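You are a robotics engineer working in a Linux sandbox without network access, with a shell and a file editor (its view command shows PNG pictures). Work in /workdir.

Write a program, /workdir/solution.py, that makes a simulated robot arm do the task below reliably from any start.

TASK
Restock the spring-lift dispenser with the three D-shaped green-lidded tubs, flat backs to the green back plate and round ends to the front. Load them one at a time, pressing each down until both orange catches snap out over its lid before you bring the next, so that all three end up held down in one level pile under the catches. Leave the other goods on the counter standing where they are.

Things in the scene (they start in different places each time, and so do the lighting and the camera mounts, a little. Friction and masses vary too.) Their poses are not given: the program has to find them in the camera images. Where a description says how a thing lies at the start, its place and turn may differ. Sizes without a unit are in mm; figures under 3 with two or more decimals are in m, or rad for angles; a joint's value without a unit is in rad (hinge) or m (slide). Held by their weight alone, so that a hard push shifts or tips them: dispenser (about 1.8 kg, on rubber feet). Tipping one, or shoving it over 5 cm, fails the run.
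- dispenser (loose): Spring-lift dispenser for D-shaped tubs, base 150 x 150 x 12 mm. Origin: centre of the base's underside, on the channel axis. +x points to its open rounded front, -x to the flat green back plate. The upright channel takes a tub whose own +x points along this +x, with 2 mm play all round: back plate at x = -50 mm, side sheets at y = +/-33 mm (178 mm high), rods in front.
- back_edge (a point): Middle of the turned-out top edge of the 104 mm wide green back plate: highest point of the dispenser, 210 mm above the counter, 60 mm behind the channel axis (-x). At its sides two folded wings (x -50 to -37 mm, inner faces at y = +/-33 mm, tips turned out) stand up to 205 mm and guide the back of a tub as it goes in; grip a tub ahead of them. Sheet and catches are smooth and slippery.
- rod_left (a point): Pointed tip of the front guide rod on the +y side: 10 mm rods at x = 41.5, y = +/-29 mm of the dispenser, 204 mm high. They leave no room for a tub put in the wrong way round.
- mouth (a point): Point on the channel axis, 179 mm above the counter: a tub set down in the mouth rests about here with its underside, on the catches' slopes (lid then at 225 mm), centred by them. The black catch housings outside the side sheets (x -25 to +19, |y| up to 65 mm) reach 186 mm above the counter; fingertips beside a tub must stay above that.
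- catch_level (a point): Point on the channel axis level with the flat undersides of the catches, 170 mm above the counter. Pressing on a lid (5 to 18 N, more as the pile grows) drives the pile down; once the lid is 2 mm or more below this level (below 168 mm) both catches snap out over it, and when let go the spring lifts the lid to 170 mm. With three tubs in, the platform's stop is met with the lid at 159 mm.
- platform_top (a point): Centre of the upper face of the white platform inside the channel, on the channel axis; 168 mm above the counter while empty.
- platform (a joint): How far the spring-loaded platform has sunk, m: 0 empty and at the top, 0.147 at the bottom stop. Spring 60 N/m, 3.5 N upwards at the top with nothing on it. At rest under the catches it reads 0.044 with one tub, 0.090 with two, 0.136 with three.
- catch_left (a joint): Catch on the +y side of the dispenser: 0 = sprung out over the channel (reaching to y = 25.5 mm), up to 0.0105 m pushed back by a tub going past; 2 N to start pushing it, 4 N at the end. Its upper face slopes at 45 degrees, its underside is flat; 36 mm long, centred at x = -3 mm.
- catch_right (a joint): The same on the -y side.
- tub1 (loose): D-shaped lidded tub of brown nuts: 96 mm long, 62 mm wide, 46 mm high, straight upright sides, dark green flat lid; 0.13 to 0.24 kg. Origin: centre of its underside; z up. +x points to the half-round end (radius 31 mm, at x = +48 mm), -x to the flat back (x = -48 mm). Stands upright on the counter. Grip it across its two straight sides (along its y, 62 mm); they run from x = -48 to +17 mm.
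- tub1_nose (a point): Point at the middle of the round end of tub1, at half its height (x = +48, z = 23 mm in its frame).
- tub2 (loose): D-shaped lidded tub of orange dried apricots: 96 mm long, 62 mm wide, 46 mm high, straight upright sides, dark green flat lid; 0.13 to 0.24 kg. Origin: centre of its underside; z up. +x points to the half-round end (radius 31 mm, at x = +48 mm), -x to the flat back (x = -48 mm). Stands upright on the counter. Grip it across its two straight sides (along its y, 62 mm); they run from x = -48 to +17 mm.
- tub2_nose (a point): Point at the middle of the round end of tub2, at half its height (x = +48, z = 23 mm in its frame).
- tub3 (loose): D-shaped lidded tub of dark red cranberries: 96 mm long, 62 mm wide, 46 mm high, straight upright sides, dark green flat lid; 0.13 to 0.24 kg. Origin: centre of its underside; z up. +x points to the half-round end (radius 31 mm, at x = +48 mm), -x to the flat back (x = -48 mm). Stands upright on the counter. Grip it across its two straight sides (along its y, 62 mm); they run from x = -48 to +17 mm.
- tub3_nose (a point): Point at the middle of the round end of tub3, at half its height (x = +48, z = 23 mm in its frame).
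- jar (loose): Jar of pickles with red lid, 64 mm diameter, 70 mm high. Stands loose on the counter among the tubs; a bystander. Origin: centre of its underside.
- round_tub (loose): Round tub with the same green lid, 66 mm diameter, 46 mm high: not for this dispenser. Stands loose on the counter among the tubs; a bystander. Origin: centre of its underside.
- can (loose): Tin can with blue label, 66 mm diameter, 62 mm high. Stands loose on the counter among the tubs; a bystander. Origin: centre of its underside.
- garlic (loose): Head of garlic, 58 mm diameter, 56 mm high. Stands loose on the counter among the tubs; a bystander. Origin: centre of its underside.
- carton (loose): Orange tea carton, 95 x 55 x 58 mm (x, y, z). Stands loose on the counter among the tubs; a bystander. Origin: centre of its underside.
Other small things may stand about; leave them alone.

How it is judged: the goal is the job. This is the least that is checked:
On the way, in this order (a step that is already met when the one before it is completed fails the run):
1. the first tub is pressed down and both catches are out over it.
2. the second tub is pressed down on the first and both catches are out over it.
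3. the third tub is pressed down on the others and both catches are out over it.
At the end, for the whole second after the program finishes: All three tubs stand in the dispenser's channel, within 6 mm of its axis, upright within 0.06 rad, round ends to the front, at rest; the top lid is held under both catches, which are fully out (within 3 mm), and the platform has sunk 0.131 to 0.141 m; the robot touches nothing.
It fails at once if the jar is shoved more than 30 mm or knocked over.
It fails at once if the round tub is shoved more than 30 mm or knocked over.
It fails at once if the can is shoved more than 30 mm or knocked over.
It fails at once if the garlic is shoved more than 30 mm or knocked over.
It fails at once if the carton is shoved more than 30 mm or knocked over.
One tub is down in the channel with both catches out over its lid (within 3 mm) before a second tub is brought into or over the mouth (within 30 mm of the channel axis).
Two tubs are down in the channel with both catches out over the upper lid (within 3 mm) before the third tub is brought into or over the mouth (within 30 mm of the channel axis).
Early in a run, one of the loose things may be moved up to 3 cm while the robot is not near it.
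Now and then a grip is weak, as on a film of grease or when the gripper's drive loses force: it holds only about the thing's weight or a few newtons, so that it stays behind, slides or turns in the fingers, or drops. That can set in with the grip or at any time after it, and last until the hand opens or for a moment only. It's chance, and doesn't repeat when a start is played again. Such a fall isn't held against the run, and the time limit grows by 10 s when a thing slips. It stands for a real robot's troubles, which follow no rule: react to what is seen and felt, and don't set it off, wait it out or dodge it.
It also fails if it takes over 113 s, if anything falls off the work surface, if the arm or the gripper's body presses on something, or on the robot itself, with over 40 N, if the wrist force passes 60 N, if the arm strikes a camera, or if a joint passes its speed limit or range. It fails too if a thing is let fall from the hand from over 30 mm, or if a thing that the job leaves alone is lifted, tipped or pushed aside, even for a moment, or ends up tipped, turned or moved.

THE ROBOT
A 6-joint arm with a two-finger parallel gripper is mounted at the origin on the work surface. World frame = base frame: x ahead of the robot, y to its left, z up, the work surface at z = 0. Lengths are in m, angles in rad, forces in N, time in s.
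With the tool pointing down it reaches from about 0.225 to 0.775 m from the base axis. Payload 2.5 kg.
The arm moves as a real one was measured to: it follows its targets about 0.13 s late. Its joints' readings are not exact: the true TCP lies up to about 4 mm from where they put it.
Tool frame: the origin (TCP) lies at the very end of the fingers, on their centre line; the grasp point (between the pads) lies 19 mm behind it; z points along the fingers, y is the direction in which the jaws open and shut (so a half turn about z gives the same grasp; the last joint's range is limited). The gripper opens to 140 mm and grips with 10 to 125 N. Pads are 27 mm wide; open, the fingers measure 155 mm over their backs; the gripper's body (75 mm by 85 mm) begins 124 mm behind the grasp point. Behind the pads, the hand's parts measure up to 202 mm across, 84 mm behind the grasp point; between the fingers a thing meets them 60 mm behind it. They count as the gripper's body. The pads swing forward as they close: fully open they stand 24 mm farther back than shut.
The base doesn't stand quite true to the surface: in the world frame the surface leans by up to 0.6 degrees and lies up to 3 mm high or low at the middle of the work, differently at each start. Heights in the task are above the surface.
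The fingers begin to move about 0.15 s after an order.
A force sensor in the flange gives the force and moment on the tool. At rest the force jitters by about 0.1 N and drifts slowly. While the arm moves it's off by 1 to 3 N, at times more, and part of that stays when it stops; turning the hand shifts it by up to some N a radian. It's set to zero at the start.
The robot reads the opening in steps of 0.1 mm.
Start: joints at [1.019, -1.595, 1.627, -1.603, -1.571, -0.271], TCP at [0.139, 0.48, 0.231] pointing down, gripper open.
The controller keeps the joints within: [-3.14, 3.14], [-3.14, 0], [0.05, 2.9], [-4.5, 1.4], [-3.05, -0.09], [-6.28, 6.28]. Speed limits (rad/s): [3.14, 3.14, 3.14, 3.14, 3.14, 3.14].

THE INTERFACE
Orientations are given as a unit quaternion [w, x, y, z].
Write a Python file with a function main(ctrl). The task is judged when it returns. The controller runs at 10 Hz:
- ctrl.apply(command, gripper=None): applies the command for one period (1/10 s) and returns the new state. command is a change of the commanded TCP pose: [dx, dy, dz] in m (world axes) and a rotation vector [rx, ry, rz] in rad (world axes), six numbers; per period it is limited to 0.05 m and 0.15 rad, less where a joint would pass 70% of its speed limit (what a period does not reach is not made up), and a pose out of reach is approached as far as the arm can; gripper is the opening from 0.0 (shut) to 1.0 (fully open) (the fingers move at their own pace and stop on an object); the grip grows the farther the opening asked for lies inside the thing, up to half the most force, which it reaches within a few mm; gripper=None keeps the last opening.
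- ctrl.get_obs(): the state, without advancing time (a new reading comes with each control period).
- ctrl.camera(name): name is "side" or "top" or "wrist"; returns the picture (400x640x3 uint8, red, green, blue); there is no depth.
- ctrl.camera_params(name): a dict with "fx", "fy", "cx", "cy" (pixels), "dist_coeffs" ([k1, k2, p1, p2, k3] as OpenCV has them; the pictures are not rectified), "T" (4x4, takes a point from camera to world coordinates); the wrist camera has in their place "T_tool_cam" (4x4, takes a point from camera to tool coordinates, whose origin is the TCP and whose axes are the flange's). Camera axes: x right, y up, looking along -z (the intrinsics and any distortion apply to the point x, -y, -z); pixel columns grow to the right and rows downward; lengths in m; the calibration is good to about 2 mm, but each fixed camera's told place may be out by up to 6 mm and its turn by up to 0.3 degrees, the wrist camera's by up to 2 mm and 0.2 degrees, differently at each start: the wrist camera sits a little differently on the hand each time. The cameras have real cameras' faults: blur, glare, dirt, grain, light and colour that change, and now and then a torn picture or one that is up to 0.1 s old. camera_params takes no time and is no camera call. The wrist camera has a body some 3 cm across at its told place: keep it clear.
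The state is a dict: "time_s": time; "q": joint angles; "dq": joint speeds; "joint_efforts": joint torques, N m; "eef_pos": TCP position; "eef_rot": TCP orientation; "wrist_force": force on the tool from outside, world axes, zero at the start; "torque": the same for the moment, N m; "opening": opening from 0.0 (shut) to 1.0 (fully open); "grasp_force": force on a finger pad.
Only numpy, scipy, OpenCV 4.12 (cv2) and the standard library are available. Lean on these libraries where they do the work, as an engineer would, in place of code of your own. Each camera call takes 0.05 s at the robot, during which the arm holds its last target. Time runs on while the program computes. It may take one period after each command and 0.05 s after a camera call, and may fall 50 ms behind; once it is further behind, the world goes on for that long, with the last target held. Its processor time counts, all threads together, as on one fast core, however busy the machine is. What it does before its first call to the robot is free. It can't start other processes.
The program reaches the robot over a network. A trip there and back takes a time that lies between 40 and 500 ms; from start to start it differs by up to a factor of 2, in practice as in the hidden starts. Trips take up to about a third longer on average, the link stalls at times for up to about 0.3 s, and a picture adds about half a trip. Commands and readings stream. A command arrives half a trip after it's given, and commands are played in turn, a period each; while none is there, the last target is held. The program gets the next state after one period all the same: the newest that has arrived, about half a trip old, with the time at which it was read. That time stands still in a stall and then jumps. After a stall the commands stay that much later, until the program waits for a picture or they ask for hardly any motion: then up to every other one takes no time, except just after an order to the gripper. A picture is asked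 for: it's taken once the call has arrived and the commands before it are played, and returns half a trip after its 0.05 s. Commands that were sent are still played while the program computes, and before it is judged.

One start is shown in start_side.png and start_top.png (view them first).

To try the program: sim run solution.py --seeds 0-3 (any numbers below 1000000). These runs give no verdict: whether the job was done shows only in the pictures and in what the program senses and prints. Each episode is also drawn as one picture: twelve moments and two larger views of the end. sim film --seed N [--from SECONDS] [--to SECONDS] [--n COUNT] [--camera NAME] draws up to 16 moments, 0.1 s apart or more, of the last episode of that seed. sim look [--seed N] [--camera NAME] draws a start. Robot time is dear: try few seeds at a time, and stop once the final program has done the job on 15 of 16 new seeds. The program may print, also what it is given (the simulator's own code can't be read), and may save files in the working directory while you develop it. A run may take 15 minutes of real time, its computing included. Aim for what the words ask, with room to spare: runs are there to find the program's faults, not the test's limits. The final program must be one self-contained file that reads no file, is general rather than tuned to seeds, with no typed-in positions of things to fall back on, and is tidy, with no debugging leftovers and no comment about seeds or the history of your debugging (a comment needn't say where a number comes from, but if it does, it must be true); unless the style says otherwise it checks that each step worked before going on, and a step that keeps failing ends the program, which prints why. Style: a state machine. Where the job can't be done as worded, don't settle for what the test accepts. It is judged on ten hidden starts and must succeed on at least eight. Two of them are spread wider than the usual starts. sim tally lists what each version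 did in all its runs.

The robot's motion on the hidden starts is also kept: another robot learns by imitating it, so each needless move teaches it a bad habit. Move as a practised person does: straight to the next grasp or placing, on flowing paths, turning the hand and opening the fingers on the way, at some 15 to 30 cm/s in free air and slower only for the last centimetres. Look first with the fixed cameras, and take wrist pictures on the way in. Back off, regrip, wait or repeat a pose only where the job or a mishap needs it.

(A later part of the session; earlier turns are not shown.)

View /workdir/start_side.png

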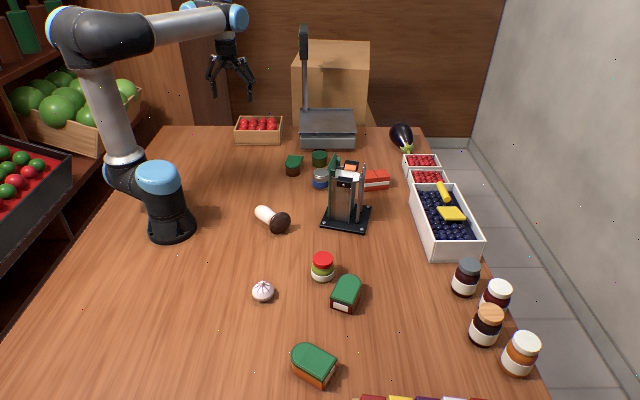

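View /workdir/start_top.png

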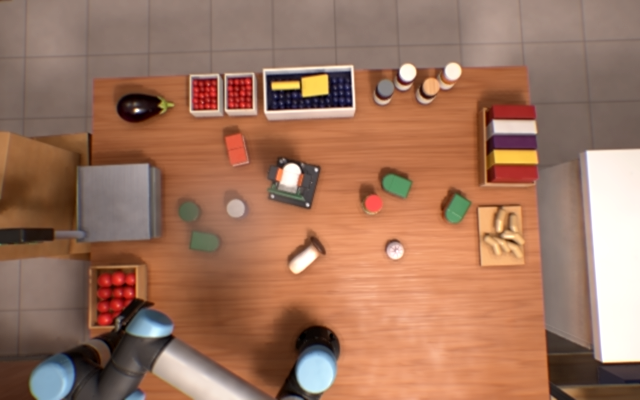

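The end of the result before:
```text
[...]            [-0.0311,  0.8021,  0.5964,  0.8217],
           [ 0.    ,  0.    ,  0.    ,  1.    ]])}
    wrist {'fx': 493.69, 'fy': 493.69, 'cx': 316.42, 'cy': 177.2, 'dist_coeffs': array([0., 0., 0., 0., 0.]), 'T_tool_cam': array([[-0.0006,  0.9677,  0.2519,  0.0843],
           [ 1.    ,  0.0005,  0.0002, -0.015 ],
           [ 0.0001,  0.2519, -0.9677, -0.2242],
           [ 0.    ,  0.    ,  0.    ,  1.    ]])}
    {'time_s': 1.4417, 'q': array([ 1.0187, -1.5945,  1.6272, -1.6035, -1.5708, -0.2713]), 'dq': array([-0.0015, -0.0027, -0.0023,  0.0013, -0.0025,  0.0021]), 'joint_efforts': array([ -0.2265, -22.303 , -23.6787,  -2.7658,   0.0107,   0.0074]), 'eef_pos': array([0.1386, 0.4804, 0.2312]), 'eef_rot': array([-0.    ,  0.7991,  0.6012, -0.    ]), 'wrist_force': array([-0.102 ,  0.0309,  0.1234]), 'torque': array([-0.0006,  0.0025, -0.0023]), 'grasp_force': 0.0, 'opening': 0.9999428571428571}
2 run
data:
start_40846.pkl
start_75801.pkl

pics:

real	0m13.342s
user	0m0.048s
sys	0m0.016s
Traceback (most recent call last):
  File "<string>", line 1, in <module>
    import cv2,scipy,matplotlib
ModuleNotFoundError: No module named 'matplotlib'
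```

```bash
cd /workdir; for s in 1 2 3 4 5 6 7 8; do sim look --seed $s --camera top; done; sim look --seed 0 --camera wrist; sim look --seed 1; ls pics
```

```text
picture: /workdir/pics/look_1.png
picture: /workdir/pics/look_2.png
picture: /workdir/pics/look_3.png
picture: /workdir/pics/look_4.png
picture: /workdir/pics/look_5.png
picture: /workdir/pics/look_6.png
picture: /workdir/pics/look_7.png
picture: /workdir/pics/look_8.png
picture: /workdir/pics/look_9.png
picture: /workdir/pics/look_10.png
look_1.png
look_10.png
look_2.png
look_3.png
look_4.png
look_5.png
look_6.png
look_7.png
look_8.png
look_9.png
```

```bash
cd /workdir; python3 -c "
import cv2,numpy as np
I=[cv2.imread(f'pics/look_{i}.png') for i in range(1,11)]
print([i.shape for i in I])
cv2.imwrite('m.png',np.vstack([np.hstack(I[i:i+3]) for i in (0,3,6)]))"
```

View /workdir/m.png

View /workdir/pics/look_10.png

```text
[(400, 640, 3), (400, 640, 3), (400, 640, 3), (400, 640, 3), (400, 640, 3), (400, 640, 3), (400, 640, 3), (400, 640, 3), (400, 640, 3), (400, 640, 3)]
```

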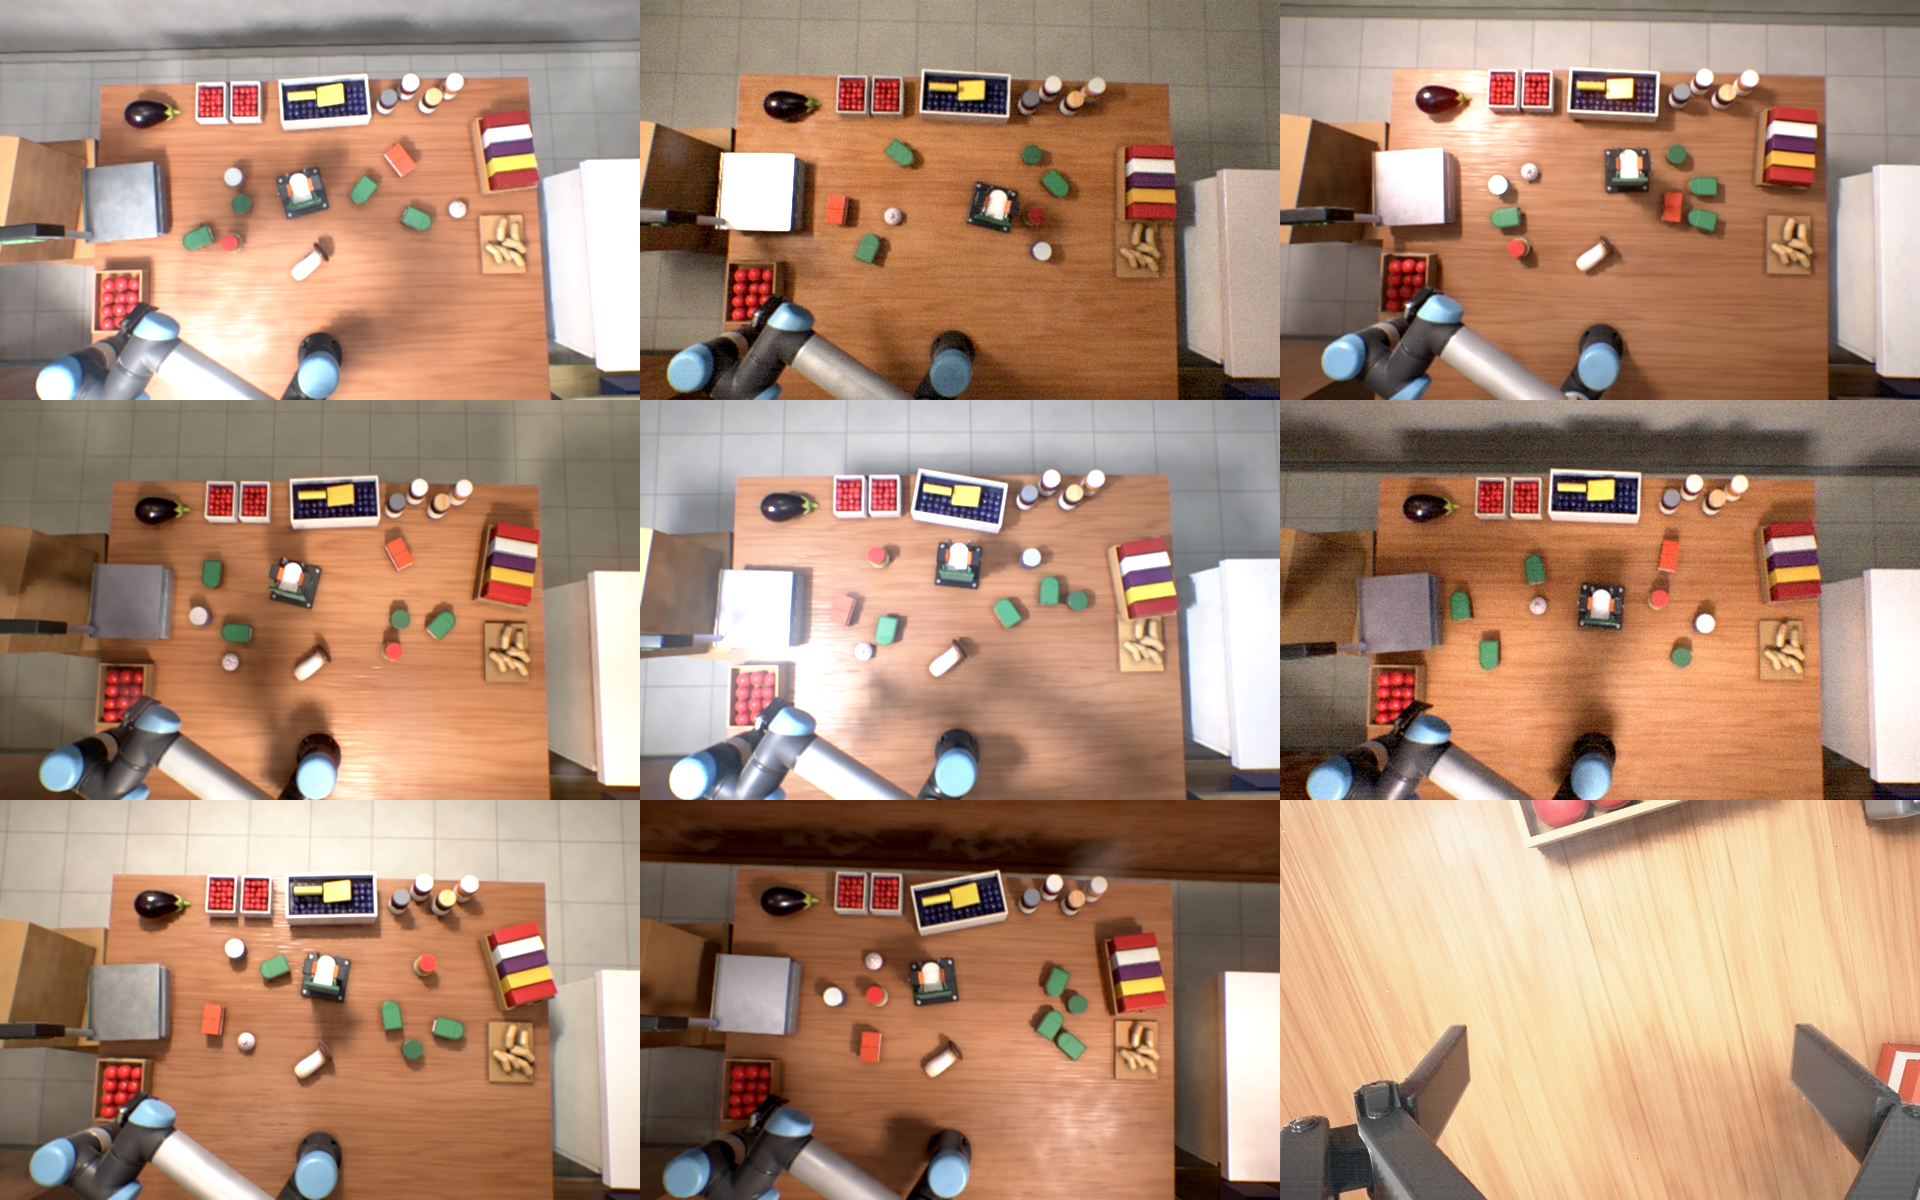

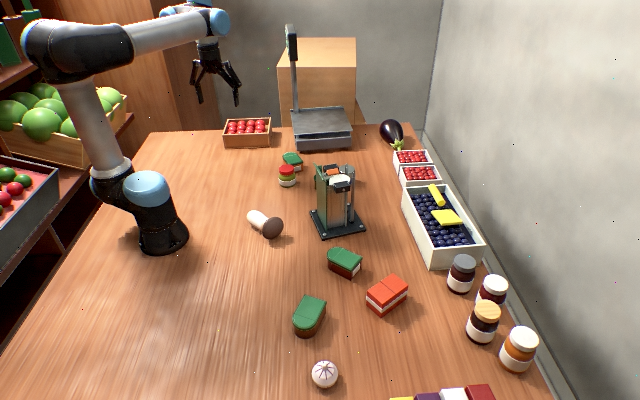

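```bash
cd /workdir; cat > probe2.py <<'E'
import numpy as np, cv2, pickle
from scipy.spatial.transform import Rotation as R
def down(y): return R.from_euler('z',y)*R.from_euler('x',np.pi)
def main(ctrl):
    o=ctrl.get_obs(); st=dict(p=np.array(o['eef_pos']),r=R.from_quat(o['eef_rot'],scalar_first=True))
    d={n+'_p':ctrl.camera_params(n) for n in ('top','side','wrist')}
    d['top']=ctrl.camera('top'); d['side']=ctrl.camera('side'); d['v']=[]; d['log']=[]
    def go(p,y,g=None):
        p=np.array(p,float); rv=(down(y)*st['r'].inv()).as_rotvec(); dp=p-st['p']
        n=int(max(np.linalg.norm(dp)/.018,np.linalg.norm(rv)/.07,6))
        t=np.linspace(0,1,n+1); s=np.diff(3*t*t-2*t**3)
        for k in list(s)+[0]*7:
            st['p']=st['p']+dp*k
            o=ctrl.apply(np.r_[dp*k,rv*k],g); d['log'].append((st['p'],g,o))
        st['r']=down(y)
        im=ctrl.camera('wrist'); d['v'].append((im,ctrl.get_obs()))
    P=d['top_p']; T=P['T']; u,v=295,183
    r=T[:3,:3]@[(u-P['cx'])/P['fx'],-(v-P['cy'])/P['fy'],-1]; c=T[:3,3]+r*(0.012-T[2,3])/r[2]; c[2]=0
    print(c)
    go(c+[0,.3,.28],0)
    go(c+[0,.1,.28],0)
    go(c+[0,0,.25],0)
    go(c+[-.05,0,.23],0)
    go(c+[0,-.1,.26],0)
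    go(c+[0.05,0,.26],0)
    go(c+[0,0,.25],1.57)
    go(c+[0,0,.25],3.0)
    go(c+[-.04,0.05,.25],3.0,0.6)
    go(c+[0,0,.25],1.57,62/140)
    go(c+[0,0,.25],0,0)
    go(c+[0,0,.25],-1.57,1)
    pickle.dump(d,open('data/disp0.pkl','wb'))
E
sim run probe2.py --seeds 0; python3 -c "
import cv2,numpy as np,pickle
np.set_printoptions(precision=4,suppress=True,linewidth=200)
d=pickle.load(open('data/disp0.pkl','rb'))
I=[v[0][...,::-1] for v in d['v']]
cv2.imwrite('m.png',np.vstack([np.hstack(I[i:i+3]) for i in (0,3,6,9)]))
for p,g,o in d['log'][:36]+d['log'][-60:-40]: print(p,g,o['time_s'],o['eef_pos'],round(o['opening'],3),o['wrist_force'],round(o['grasp_force'],1))
"
```

View /workdir/m.png

```text
seed 0: ran (32.2 s)
  peaks (forces smoothed over 0.04 s; joint_speed as a share of its limit): {'wrist_N': 1.45, 'joint_speed': 0.34}
  printed:
    [0.58221838 0.06711775 0.        ]
seed 0 drawn, picture: /workdir/pics/film_3_0.png
1 run
[0.1406 0.4799 0.2314] None 0.725 [0.1386 0.4804 0.2312] 1.0 [ 0.0135 -0.1353 -0.0332] 0.0
[0.1466 0.4783 0.2321] None 0.825 [0.1385 0.4804 0.2312] 1.0 [-0.0969 -0.0817 -0.0572] 0.0
[0.1562 0.4759 0.2331] None 0.9167 [0.1388 0.4803 0.2312] 1.0 [-0.1728 -0.0363 -0.2865] 0.0
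[0.169  0.4726 0.2345] None 1.025 [0.1405 0.4799 0.2314] 1.0 [ 0.7146  0.8591 -0.3644] 0.0
[0.1847 0.4686 0.2363] None 1.125 [0.1453 0.4787 0.2319] 1.0 [-1.0379  0.9152 -0.4871] 0.0
[0.203  0.464  0.2383] None 1.225 [0.1535 0.4766 0.2329] 1.0 [-0.4164 -0.0349 -0.5037] 0.0
[0.2234 0.4587 0.2405] None 1.325 [0.1651 0.4738 0.2342] 1.0 [-1.745   0.324  -0.4638] 0.0
[0.2458 0.453  0.243 ] None 1.425 [0.1797 0.4701 0.2358] 1.0 [-0.1362 -0.0242 -1.7217] 0.0
[0.2697 0.4469 0.2456] None 1.525 [0.197  0.4658 0.2376] 1.0 [-0.9142  0.696   0.4134] 0.0
[0.2947 0.4405 0.2484] None 1.625 [0.2166 0.4608 0.2398] 1.0 [0.5585 1.5134 0.8316] 0.0
[0.3207 0.4339 0.2512] None 1.725 [0.2382 0.4553 0.2422] 1.0 [ 1.1253  1.0862 -1.0944] 0.0
[0.3471 0.4272 0.2541] None 1.825 [0.2615 0.4495 0.2448] 1.0 [ 1.2001 -0.0275  0.0937] 0.0
[0.3737 0.4204 0.2571] None 1.925 [0.286  0.4433 0.2475] 1.0 [ 3.1892  0.0148 -0.6115] 0.0
[0.4001 0.4136 0.26  ] None 2.025 [0.3116 0.4368 0.2504] 1.0 [ 3.2439 -0.2302 -1.6358] 0.0
[0.4261 0.407  0.2628] None 2.125 [0.3377 0.4301 0.2533] 1.0 [ 0.8426 -0.7097 -0.5899] 0.0
[0.4511 0.4006 0.2656] None 2.225 [0.3642 0.4234 0.2562] 1.0 [ 1.3396 -2.1228  0.3201] 0.0
[0.475  0.3945 0.2682] None 2.325 [0.3907 0.4166 0.2591] 1.0 [ 2.9209 -0.637   0.1942] 0.0
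[0.4973 0.3888 0.2707] None 2.425 [0.4167 0.4099 0.262 ] 1.0 [ 3.0746 -2.085  -1.3138] 0.0
[0.5178 0.3836 0.2729] None 2.525 [0.442  0.4034 0.2648] 1.0 [ 1.7346 -2.9657  0.0128] 0.0
[0.5361 0.3789 0.2749] None 2.625 [0.4663 0.3972 0.2674] 1.0 [ 3.6265 -3.6432 -0.7904] 0.0
[0.5518 0.3749 0.2767] None 2.7167 [0.4873 0.3918 0.2698] 1.0 [ 4.0365 -0.9362 -2.104 ] 0.0
[0.5646 0.3716 0.2781] None 2.825 [0.5102 0.3858 0.2723] 1.0 [ 3.5639 -3.1738  0.3964] 0.0
[0.5742 0.3692 0.2791] None 2.925 [0.5291 0.381  0.2743] 1.0 [ 5.6438 -4.2439 -0.8665] 0.0
[0.5801 0.3676 0.2798] None 3.025 [0.5457 0.3766 0.276 ] 1.0 [ 4.3149 -5.7676  1.1208] 0.0
[0.5822 0.3671 0.28  ] None 3.125 [0.5594 0.3731 0.2775] 1.0 [ 4.2645 -4.8591 -1.1434] 0.0
[0.5822 0.3671 0.28  ] None 3.225 [0.57   0.3703 0.2786] 1.0 [ 4.2326 -5.8494  0.8414] 0.0
[0.5822 0.3671 0.28  ] None 3.325 [0.5772 0.3684 0.2795] 1.0 [ 4.9235 -5.6062 -0.5801] 0.0
[0.5822 0.3671 0.28  ] None 3.425 [0.5808 0.3675 0.2797] 1.0 [ 3.6236 -5.0126 -0.3911] 0.0
[0.5822 0.3671 0.28  ] None 3.525 [0.5819 0.3672 0.2799] 1.0 [ 3.4825 -4.0333 -0.3807] 0.0
[0.5822 0.3671 0.28  ] None 3.625 [0.5822 0.3672 0.28  ] 1.0 [ 3.1098 -4.2734 -0.5696] 0.0
[0.5822 0.3671 0.28  ] None 3.725 [0.5822 0.3672 0.28  ] 1.0 [ 2.8976 -4.3133 -0.5862] 0.0
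[0.5822 0.3671 0.28  ] None 3.825 [0.5823 0.3671 0.28  ] 1.0 [ 2.9418 -4.3229 -0.6091] 0.0
[0.5822 0.3625 0.28  ] None 4.2917 [0.5822 0.3672 0.28  ] 1.0 [ 3.0067 -4.1751 -0.6725] 0.0
[0.5822 0.3497 0.28  ] None 4.3917 [0.5822 0.3672 0.28  ] 1.0 [ 3.1927 -4.3429 -0.5767] 0.0
[0.5822 0.3306 0.28  ] None 4.4917 [0.5822 0.3667 0.28  ] 1.0 [ 3.4994 -3.6223 -0.3763] 0.0
[0.5822 0.307  0.28  ] None 4.5917 [0.5822 0.3629 0.28  ] 1.0 [ 4.231  -3.4998 -0.8306] 0.0
[0.5822 0.0671 0.25  ] 0.44285714285714284 23.6 [0.5822 0.0672 0.25  ] 0.443 [-2.1063  0.9718 -0.2745] 0.0
[0.5822 0.0671 0.25  ] 0.44285714285714284 23.7 [0.5822 0.0671 0.25  ] 0.443 [-2.2052  0.6906 -0.0385] 0.0
[0.5822 0.0671 0.25  ] 0 24.1667 [0.5822 0.0671 0.25  ] 0.443 [-2.2953  0.7675 -0.3525] 0.0
[0.5822 0.0671 0.25  ] 0 24.2667 [0.5822 0.0671 0.25  ] 0.443 [-2.327   0.7647 -0.2689] 0.0
[0.5822 0.0671 0.25  ] 0 24.3667 [0.5822 0.0671 0.25  ] 0.443 [-2.1148  0.735  -0.1164] 0.0
[0.5822 0.0671 0.25  ] 0 24.4667 [0.5822 0.0672 0.25  ] 0.387 [-2.8972  0.4074 -0.1929] 0.0
[0.5822 0.0671 0.25  ] 0 24.5667 [0.5822 0.0671 0.25  ] 0.208 [-1.7319  1.7166  0.4244] 0.0
[0.5822 0.0671 0.25  ] 0 24.6667 [0.5822 0.0671 0.25  ] 0.03 [-2.9988  1.3675 -0.1003] 0.0
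[0.5822 0.0671 0.25  ] 0 24.7667 [0.5822 0.0671 0.25  ] 0.0 [-2.435   0.6228 -0.7505] 0.0
[0.5822 0.0671 0.25  ] 0 24.8583 [0.5822 0.0671 0.2501] 0.0 [-0.7497  0.8193 -0.5178] 0.0
[0.5822 0.0671 0.25  ] 0 24.9667 [0.5822 0.0671 0.25  ] 0.0 [-1.098   0.5545 -0.2856] 0.0
[0.5822 0.0671 0.25  ] 0 25.0667 [0.5822 0.0672 0.25  ] 0.0 [ 0.3525  0.7959 -0.837 ] 0.0
[0.5822 0.0671 0.25  ] 0 25.1583 [0.5822 0.0672 0.25  ] 0.0 [-0.166  -0.4505  0.0658] 0.0
[0.5822 0.0671 0.25  ] 0 25.2583 [0.5822 0.0671 0.25  ] 0.0 [ 1.0866 -1.012  -0.0936] 0.0
[0.5822 0.0671 0.25  ] 0 25.3667 [0.5822 0.0671 0.25  ] 0.0 [ 1.3018 -0.7678  0.8423] 0.0
[0.5822 0.0671 0.25  ] 0 25.4583 [0.5822 0.0672 0.25  ] 0.0 [ 1.0656 -0.1653 -0.8689] 0.0
[0.5822 0.0671 0.25  ] 0 25.5667 [0.5822 0.0671 0.25  ] 0.0 [ 3.1264 -1.6356 -1.4113] 0.0
[0.5822 0.0671 0.25  ] 0 25.6667 [0.5822 0.0672 0.25  ] 0.0 [ 1.7969 -1.3115  0.1862] 0.0
[0.5822 0.0671 0.25  ] 0 25.7667 [0.5822 0.0672 0.25  ] 0.0 [ 2.8922 -1.3064  1.2657] 0.0
[0.5822 0.0671 0.25  ] 0 25.8667 [0.5822 0.0671 0.25  ] 0.0 [ 3.5943 -2.3022 -0.3742] 0.0
```

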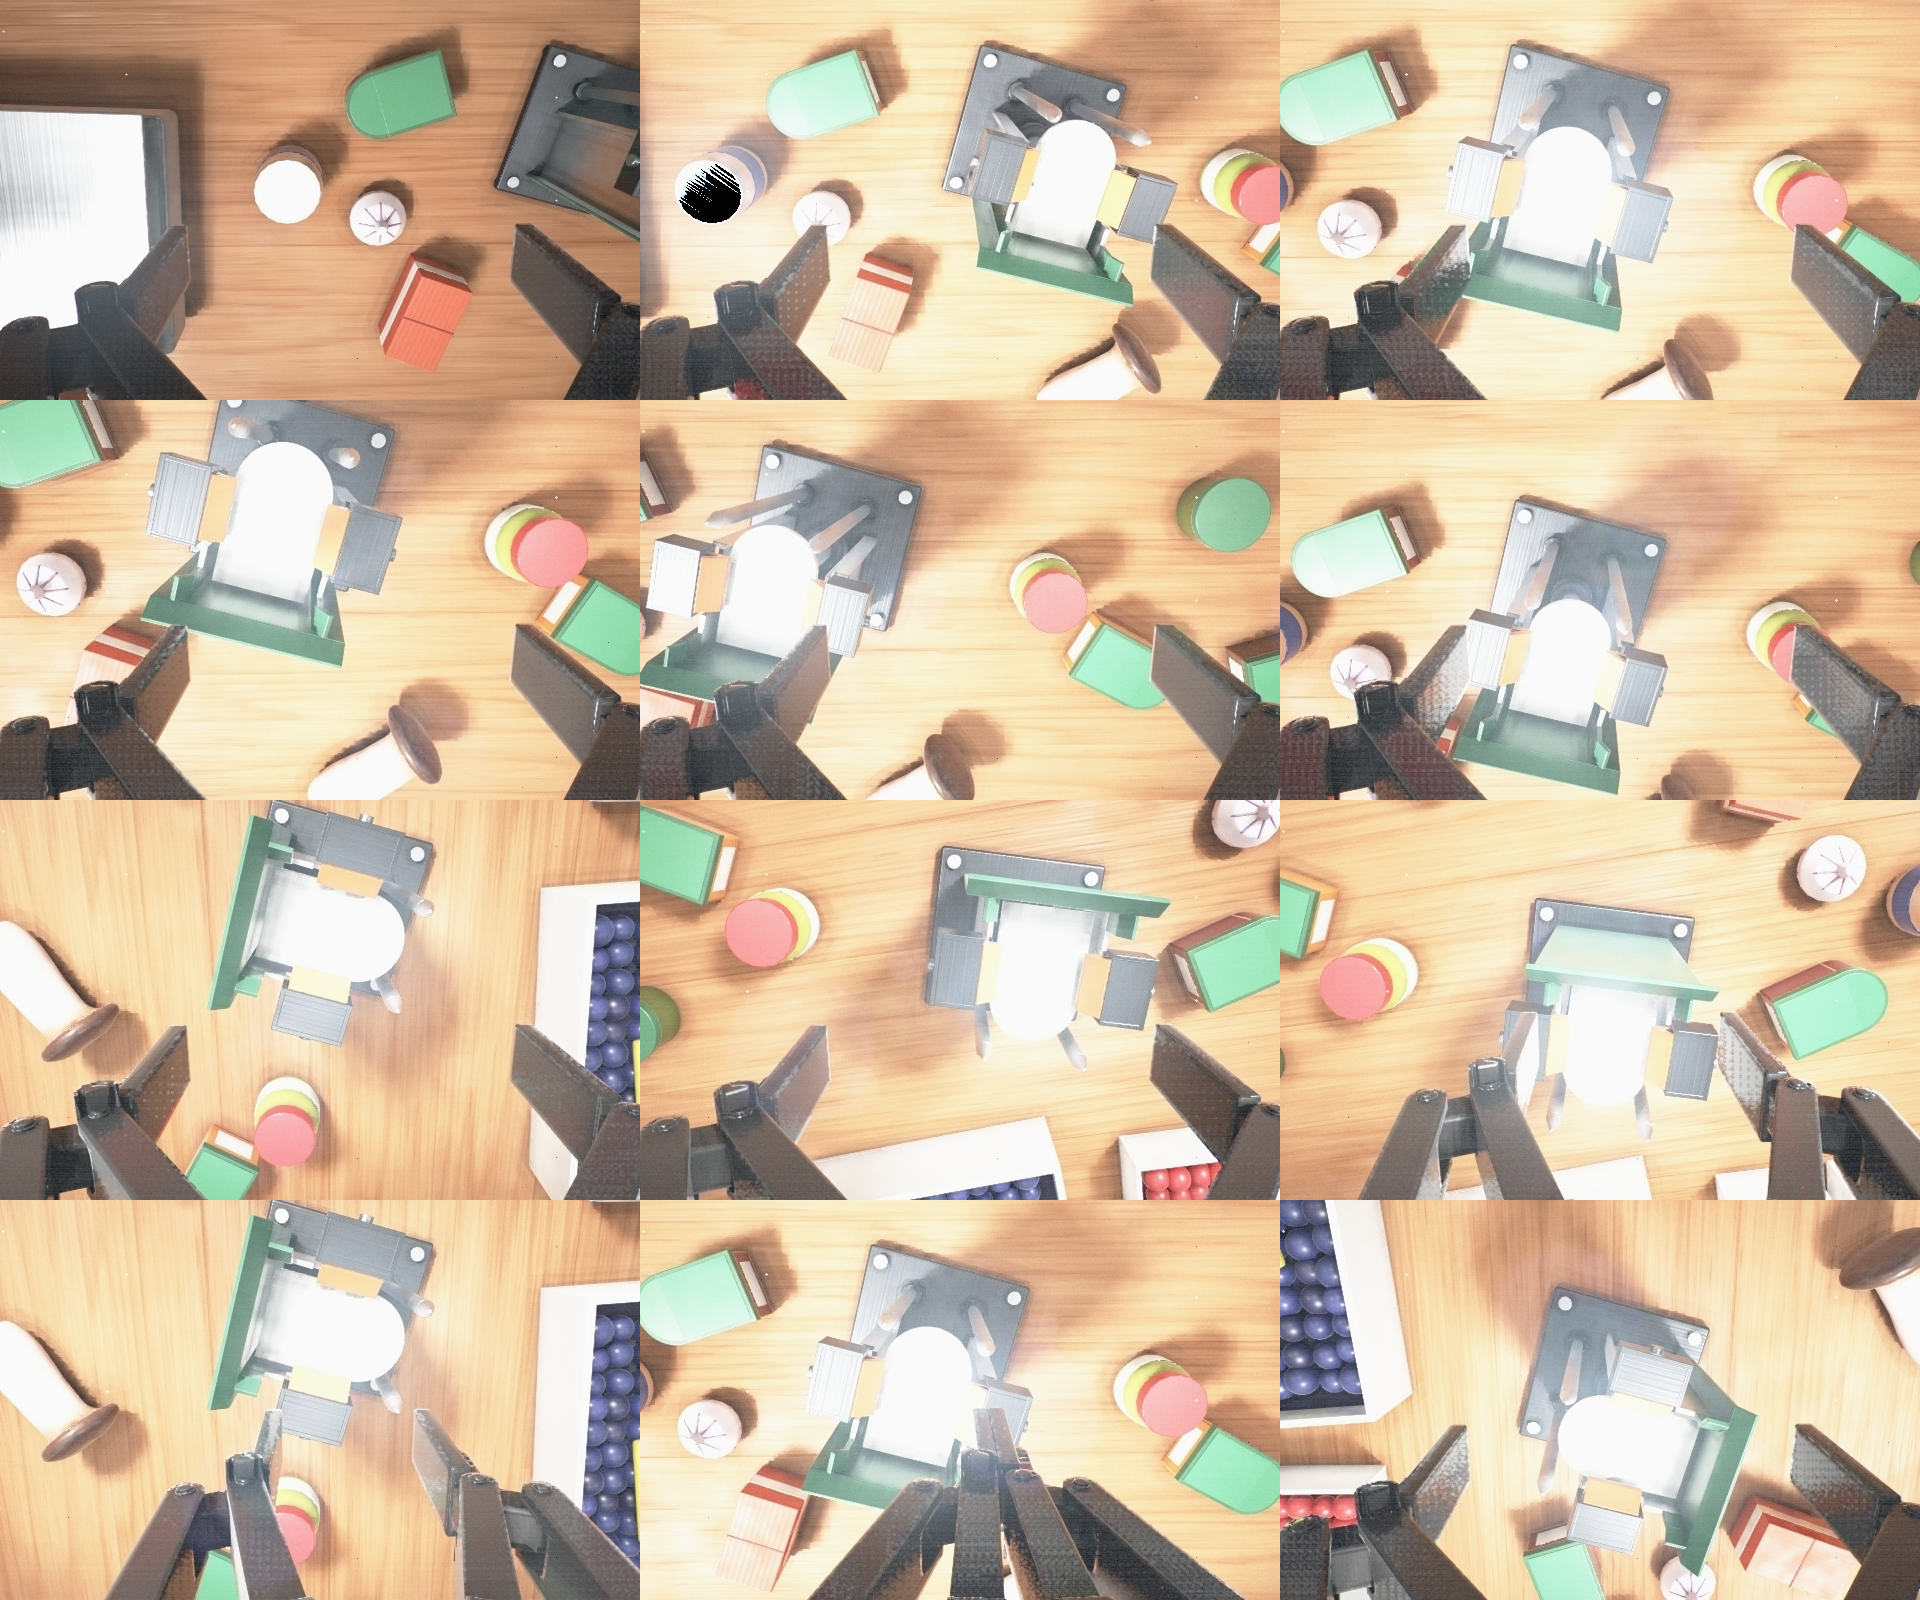

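```bash
cd /workdir; cat > m1.py <<'E'
import cv2,numpy as np,pickle
from scipy.spatial.transform import Rotation as R
from scipy.optimize import least_squares
np.set_printoptions(precision=4,suppress=True,linewidth=200)
d=pickle.load(open('data/disp0.pkl','rb')); P=d['wrist_p']
def Tc(o):
    T=np.eye(4);T[:3,:3]=R.from_quat(o['eef_rot'],scalar_first=True).as_matrix();T[:3,3]=o['eef_pos'];return T@P['T_tool_cam']@np.diag([1,-1,-1,1])
def proj(i,x,pts):
    T=Tc(d['v'][i][1]); w=R.from_rotvec(x[3:]).apply(np.array(pts,float)/1000)+x[:3]; c=(w-T[:3,3])@T[:3,:3]
    return c[...,:2]/c[...,2:]*P['fx']+[P['cx'],P['cy']]
ob=[(1,(63,63,14),(350,61)),(1,(63,-63,14),(473,95)),(1,(-63,63,14),(316,182)),(2,(63,63,14),(240.5,62)),(2,(63,-63,14),(374,98)),(2,(-60,-52,210),(339,331)),(3,(-60,-52,210),(342,266)),(3,(-60,52,210),(141,218)),(7,(-63,-63,14),(314,61)),(7,(-63,63,14),(451,79)),(4,(63,63,14),(132,61)),(4,(63,-63,14),(265.5,97)),(4,(-63,-63,14),(236,221))]
s=least_squares(lambda x:np.concatenate([proj(i,x,p)-u for i,p,u in ob]),[.58,.07,0,0,0,-.25]);x=s.x;print(x,s.fun)
def rect(x0,x1,y0,y1,z): return [(x0,y0,z),(x1,y0,z),(x1,y1,z),(x0,y1,z)]
def D(z,m=0):
    a=np.linspace(-np.pi/2,np.pi/2,20);r=31+m
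    return [(-48-m,-r,z)]+[(17+r*np.cos(t),r*np.sin(t),z) for t in a]+[(-48-m,r,z)]
L=[rect(-75,75,-75,75,12),rect(-25,19,35,65,186),rect(-25,19,-35,-65,186),D(168),[(-60,52,210),(-60,-52,210)],[(-21,25.5,170),(15,25.5,170)],[(-21,-25.5,170),(15,-25.5,170)],[(-50,52,12),(-50,52,195),(-50,-52,195),(-50,-52,12)],[(41.5,29,204),(41.5,29,12)],[(41.5,-29,204),(41.5,-29,12)]]
if __name__=='__main__':
  out=[]
  for i,(u,v) in [(3,(120,0)),(1,(280,30)),(7,(260,20)),(11,(200,80))]:
    k=3.4; im=cv2.resize(d['v'][i][0][v:v+290,u:u+290,::-1],None,fx=k,fy=k,interpolation=cv2.INTER_CUBIC)
    im=((im/255.)**2*255).astype(np.uint8)
    for l in L: cv2.polylines(im,[np.int32(((proj(i,x,l)-[u,v]+.5)*k-.5)*16)],True,(0,0,255),1,cv2.LINE_AA,4)
    out.append(im)
  cv2.imwrite('m.png',np.vstack([np.hstack(out[:2]),np.hstack(out[2:])]))
E
python3 m1.py
```

View /workdir/m.png

```text
[ 0.5799  0.1058  0.0091  0.0087 -0.0033 -0.2617] [ 0.2233 -1.9421  2.6425 -1.3399 -0.0975  1.0405 -0.7136 -2.1215  1.6218 -1.2931 -0.4215 -0.2846 -0.6965  0.1632  1.0279 -0.3355 -0.0448 -4.7132  2.8345 -5.4096 -0.7392 -1.3474  0.9333 -1.3001
  0.72   -1.0856]
```

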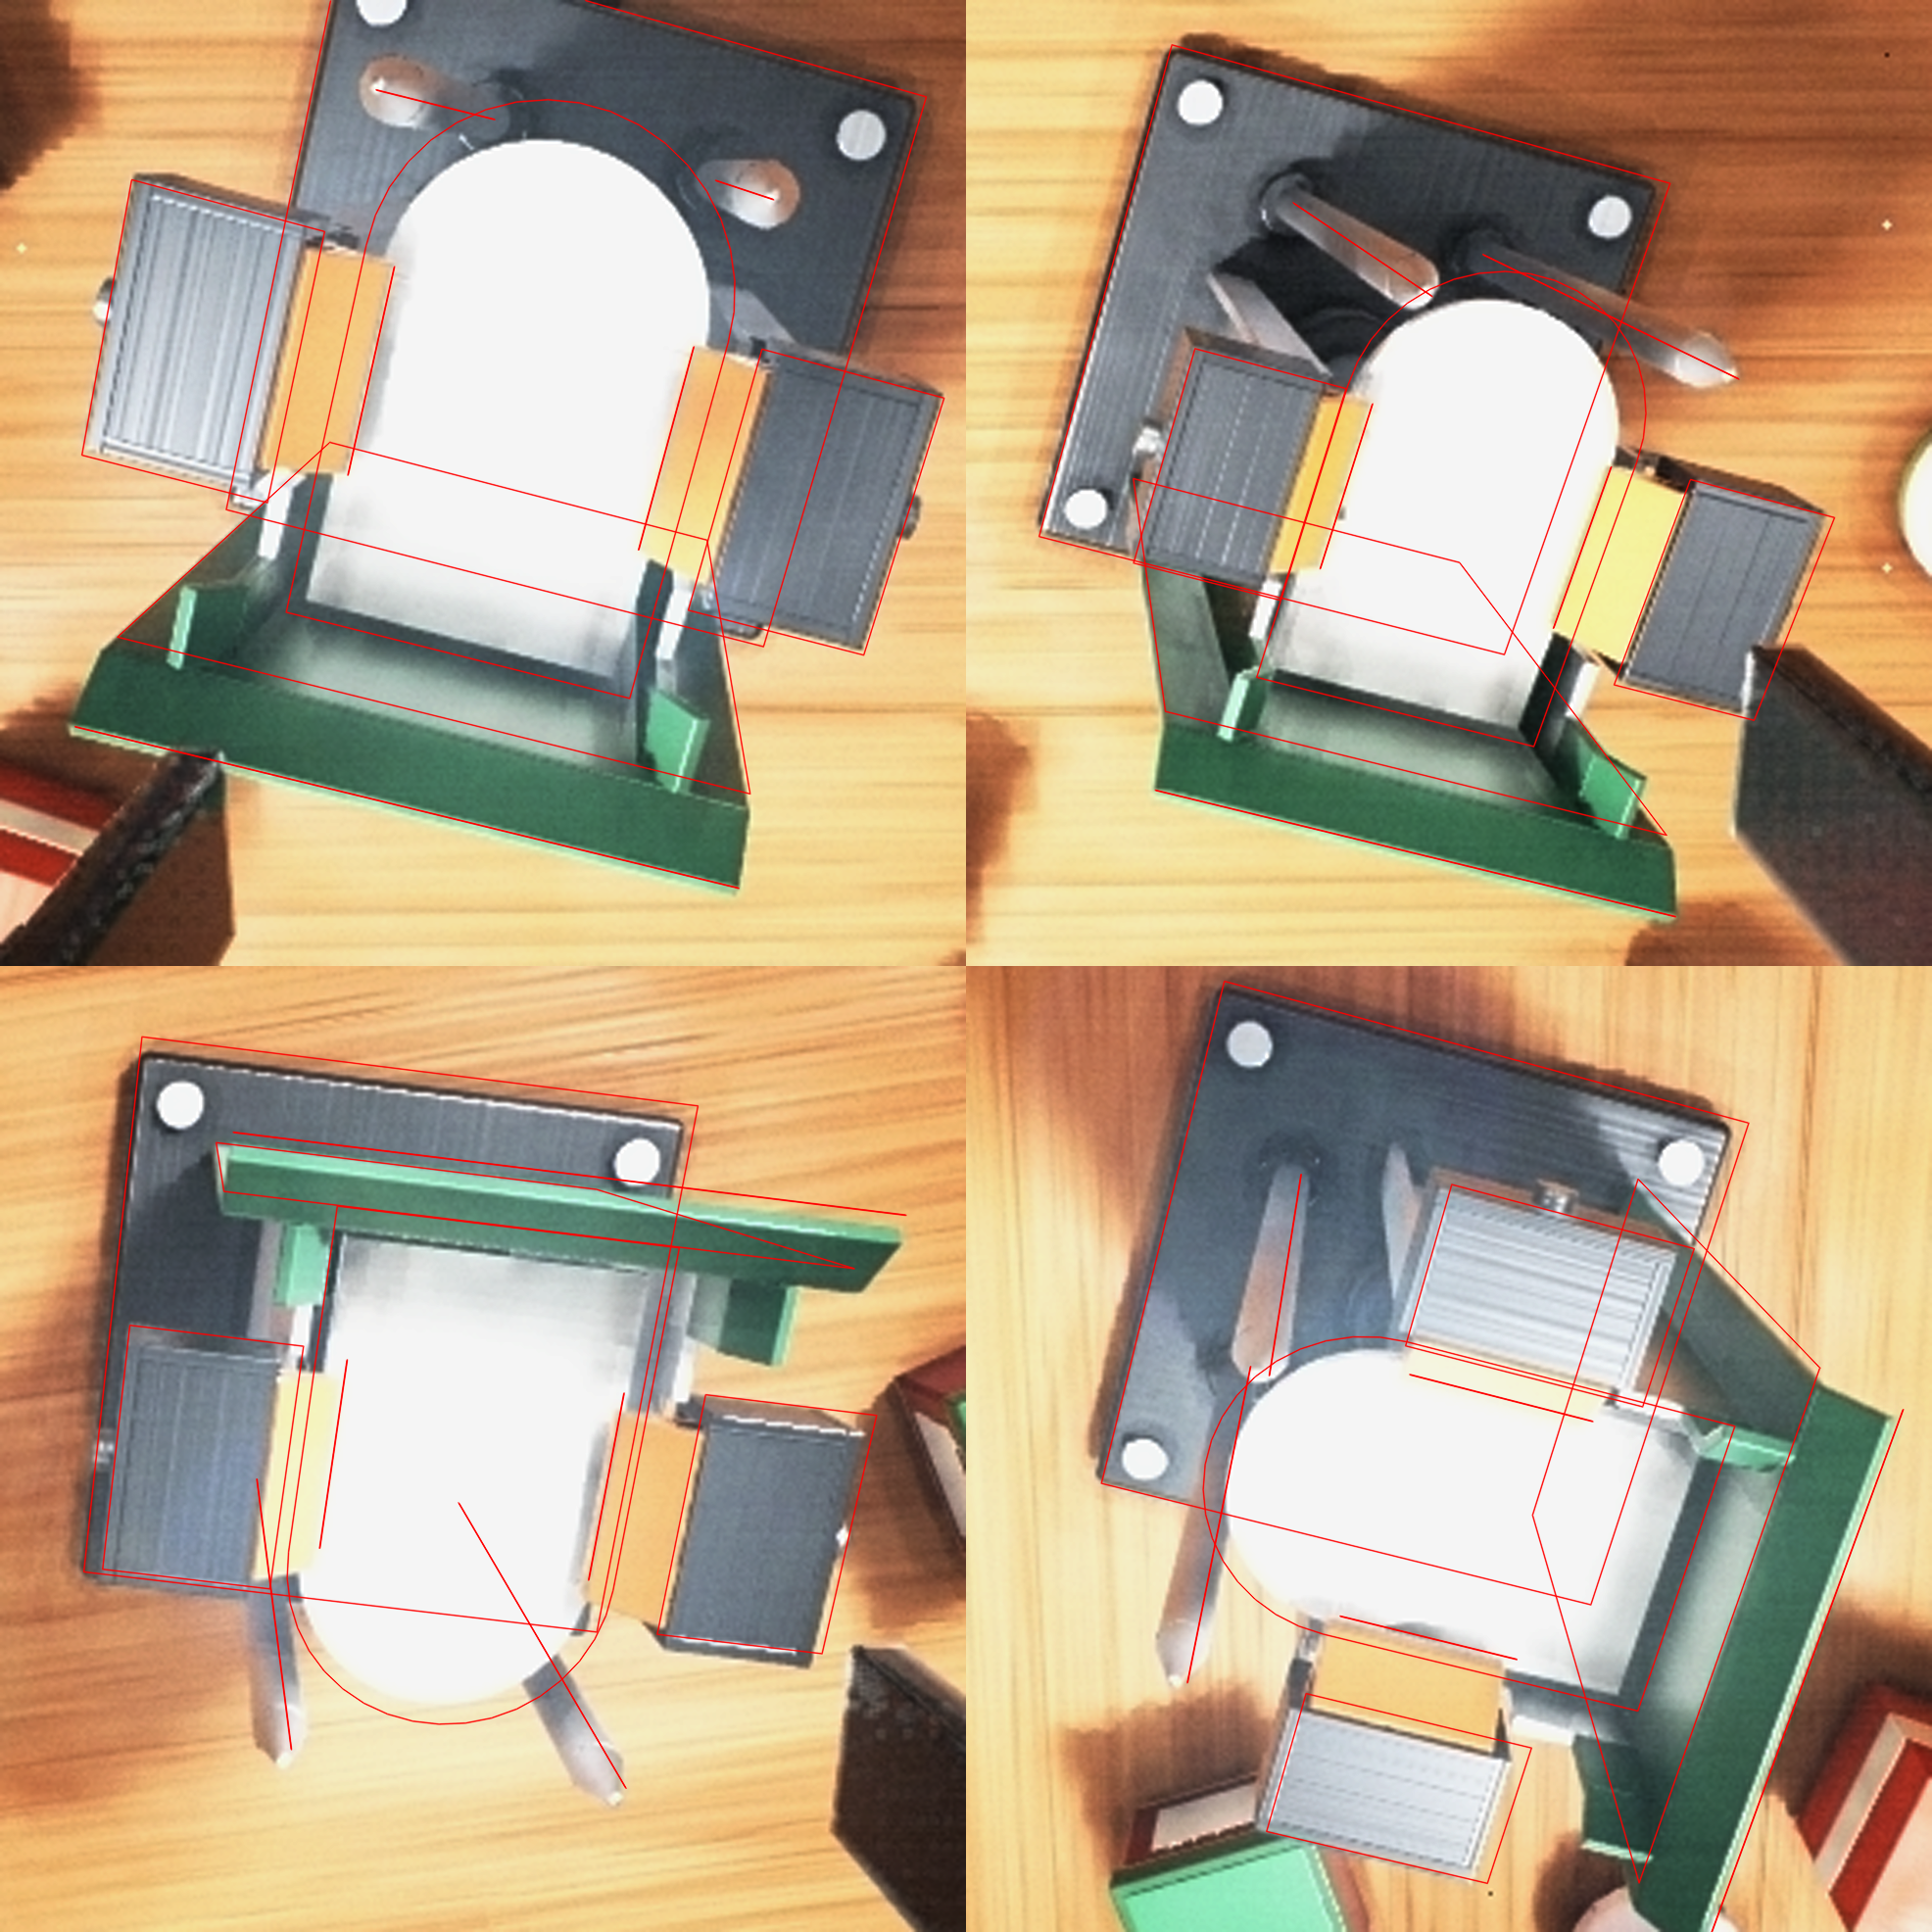

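```bash
cd /workdir; mkdir -p data/top; time (for s in $(seq 1 48); do f=$(sim look --seed $s --camera top | cut -d' ' -f2); mv $f data/top/$s.png 2>/dev/null || cp $f data/top/$s.png; done)
python3 -c "
import cv2,numpy as np
I=[cv2.imread(f'data/top/{i}.png')[100:310,130:520] for i in range(9,49)]
cv2.imwrite('m.png',np.vstack([np.hstack(I[i:i+5]) for i in range(0,40,5)]))"
```

View /workdir/m.png

```text

real	4m20.587s
user	0m2.572s
sys	0m0.712s
```

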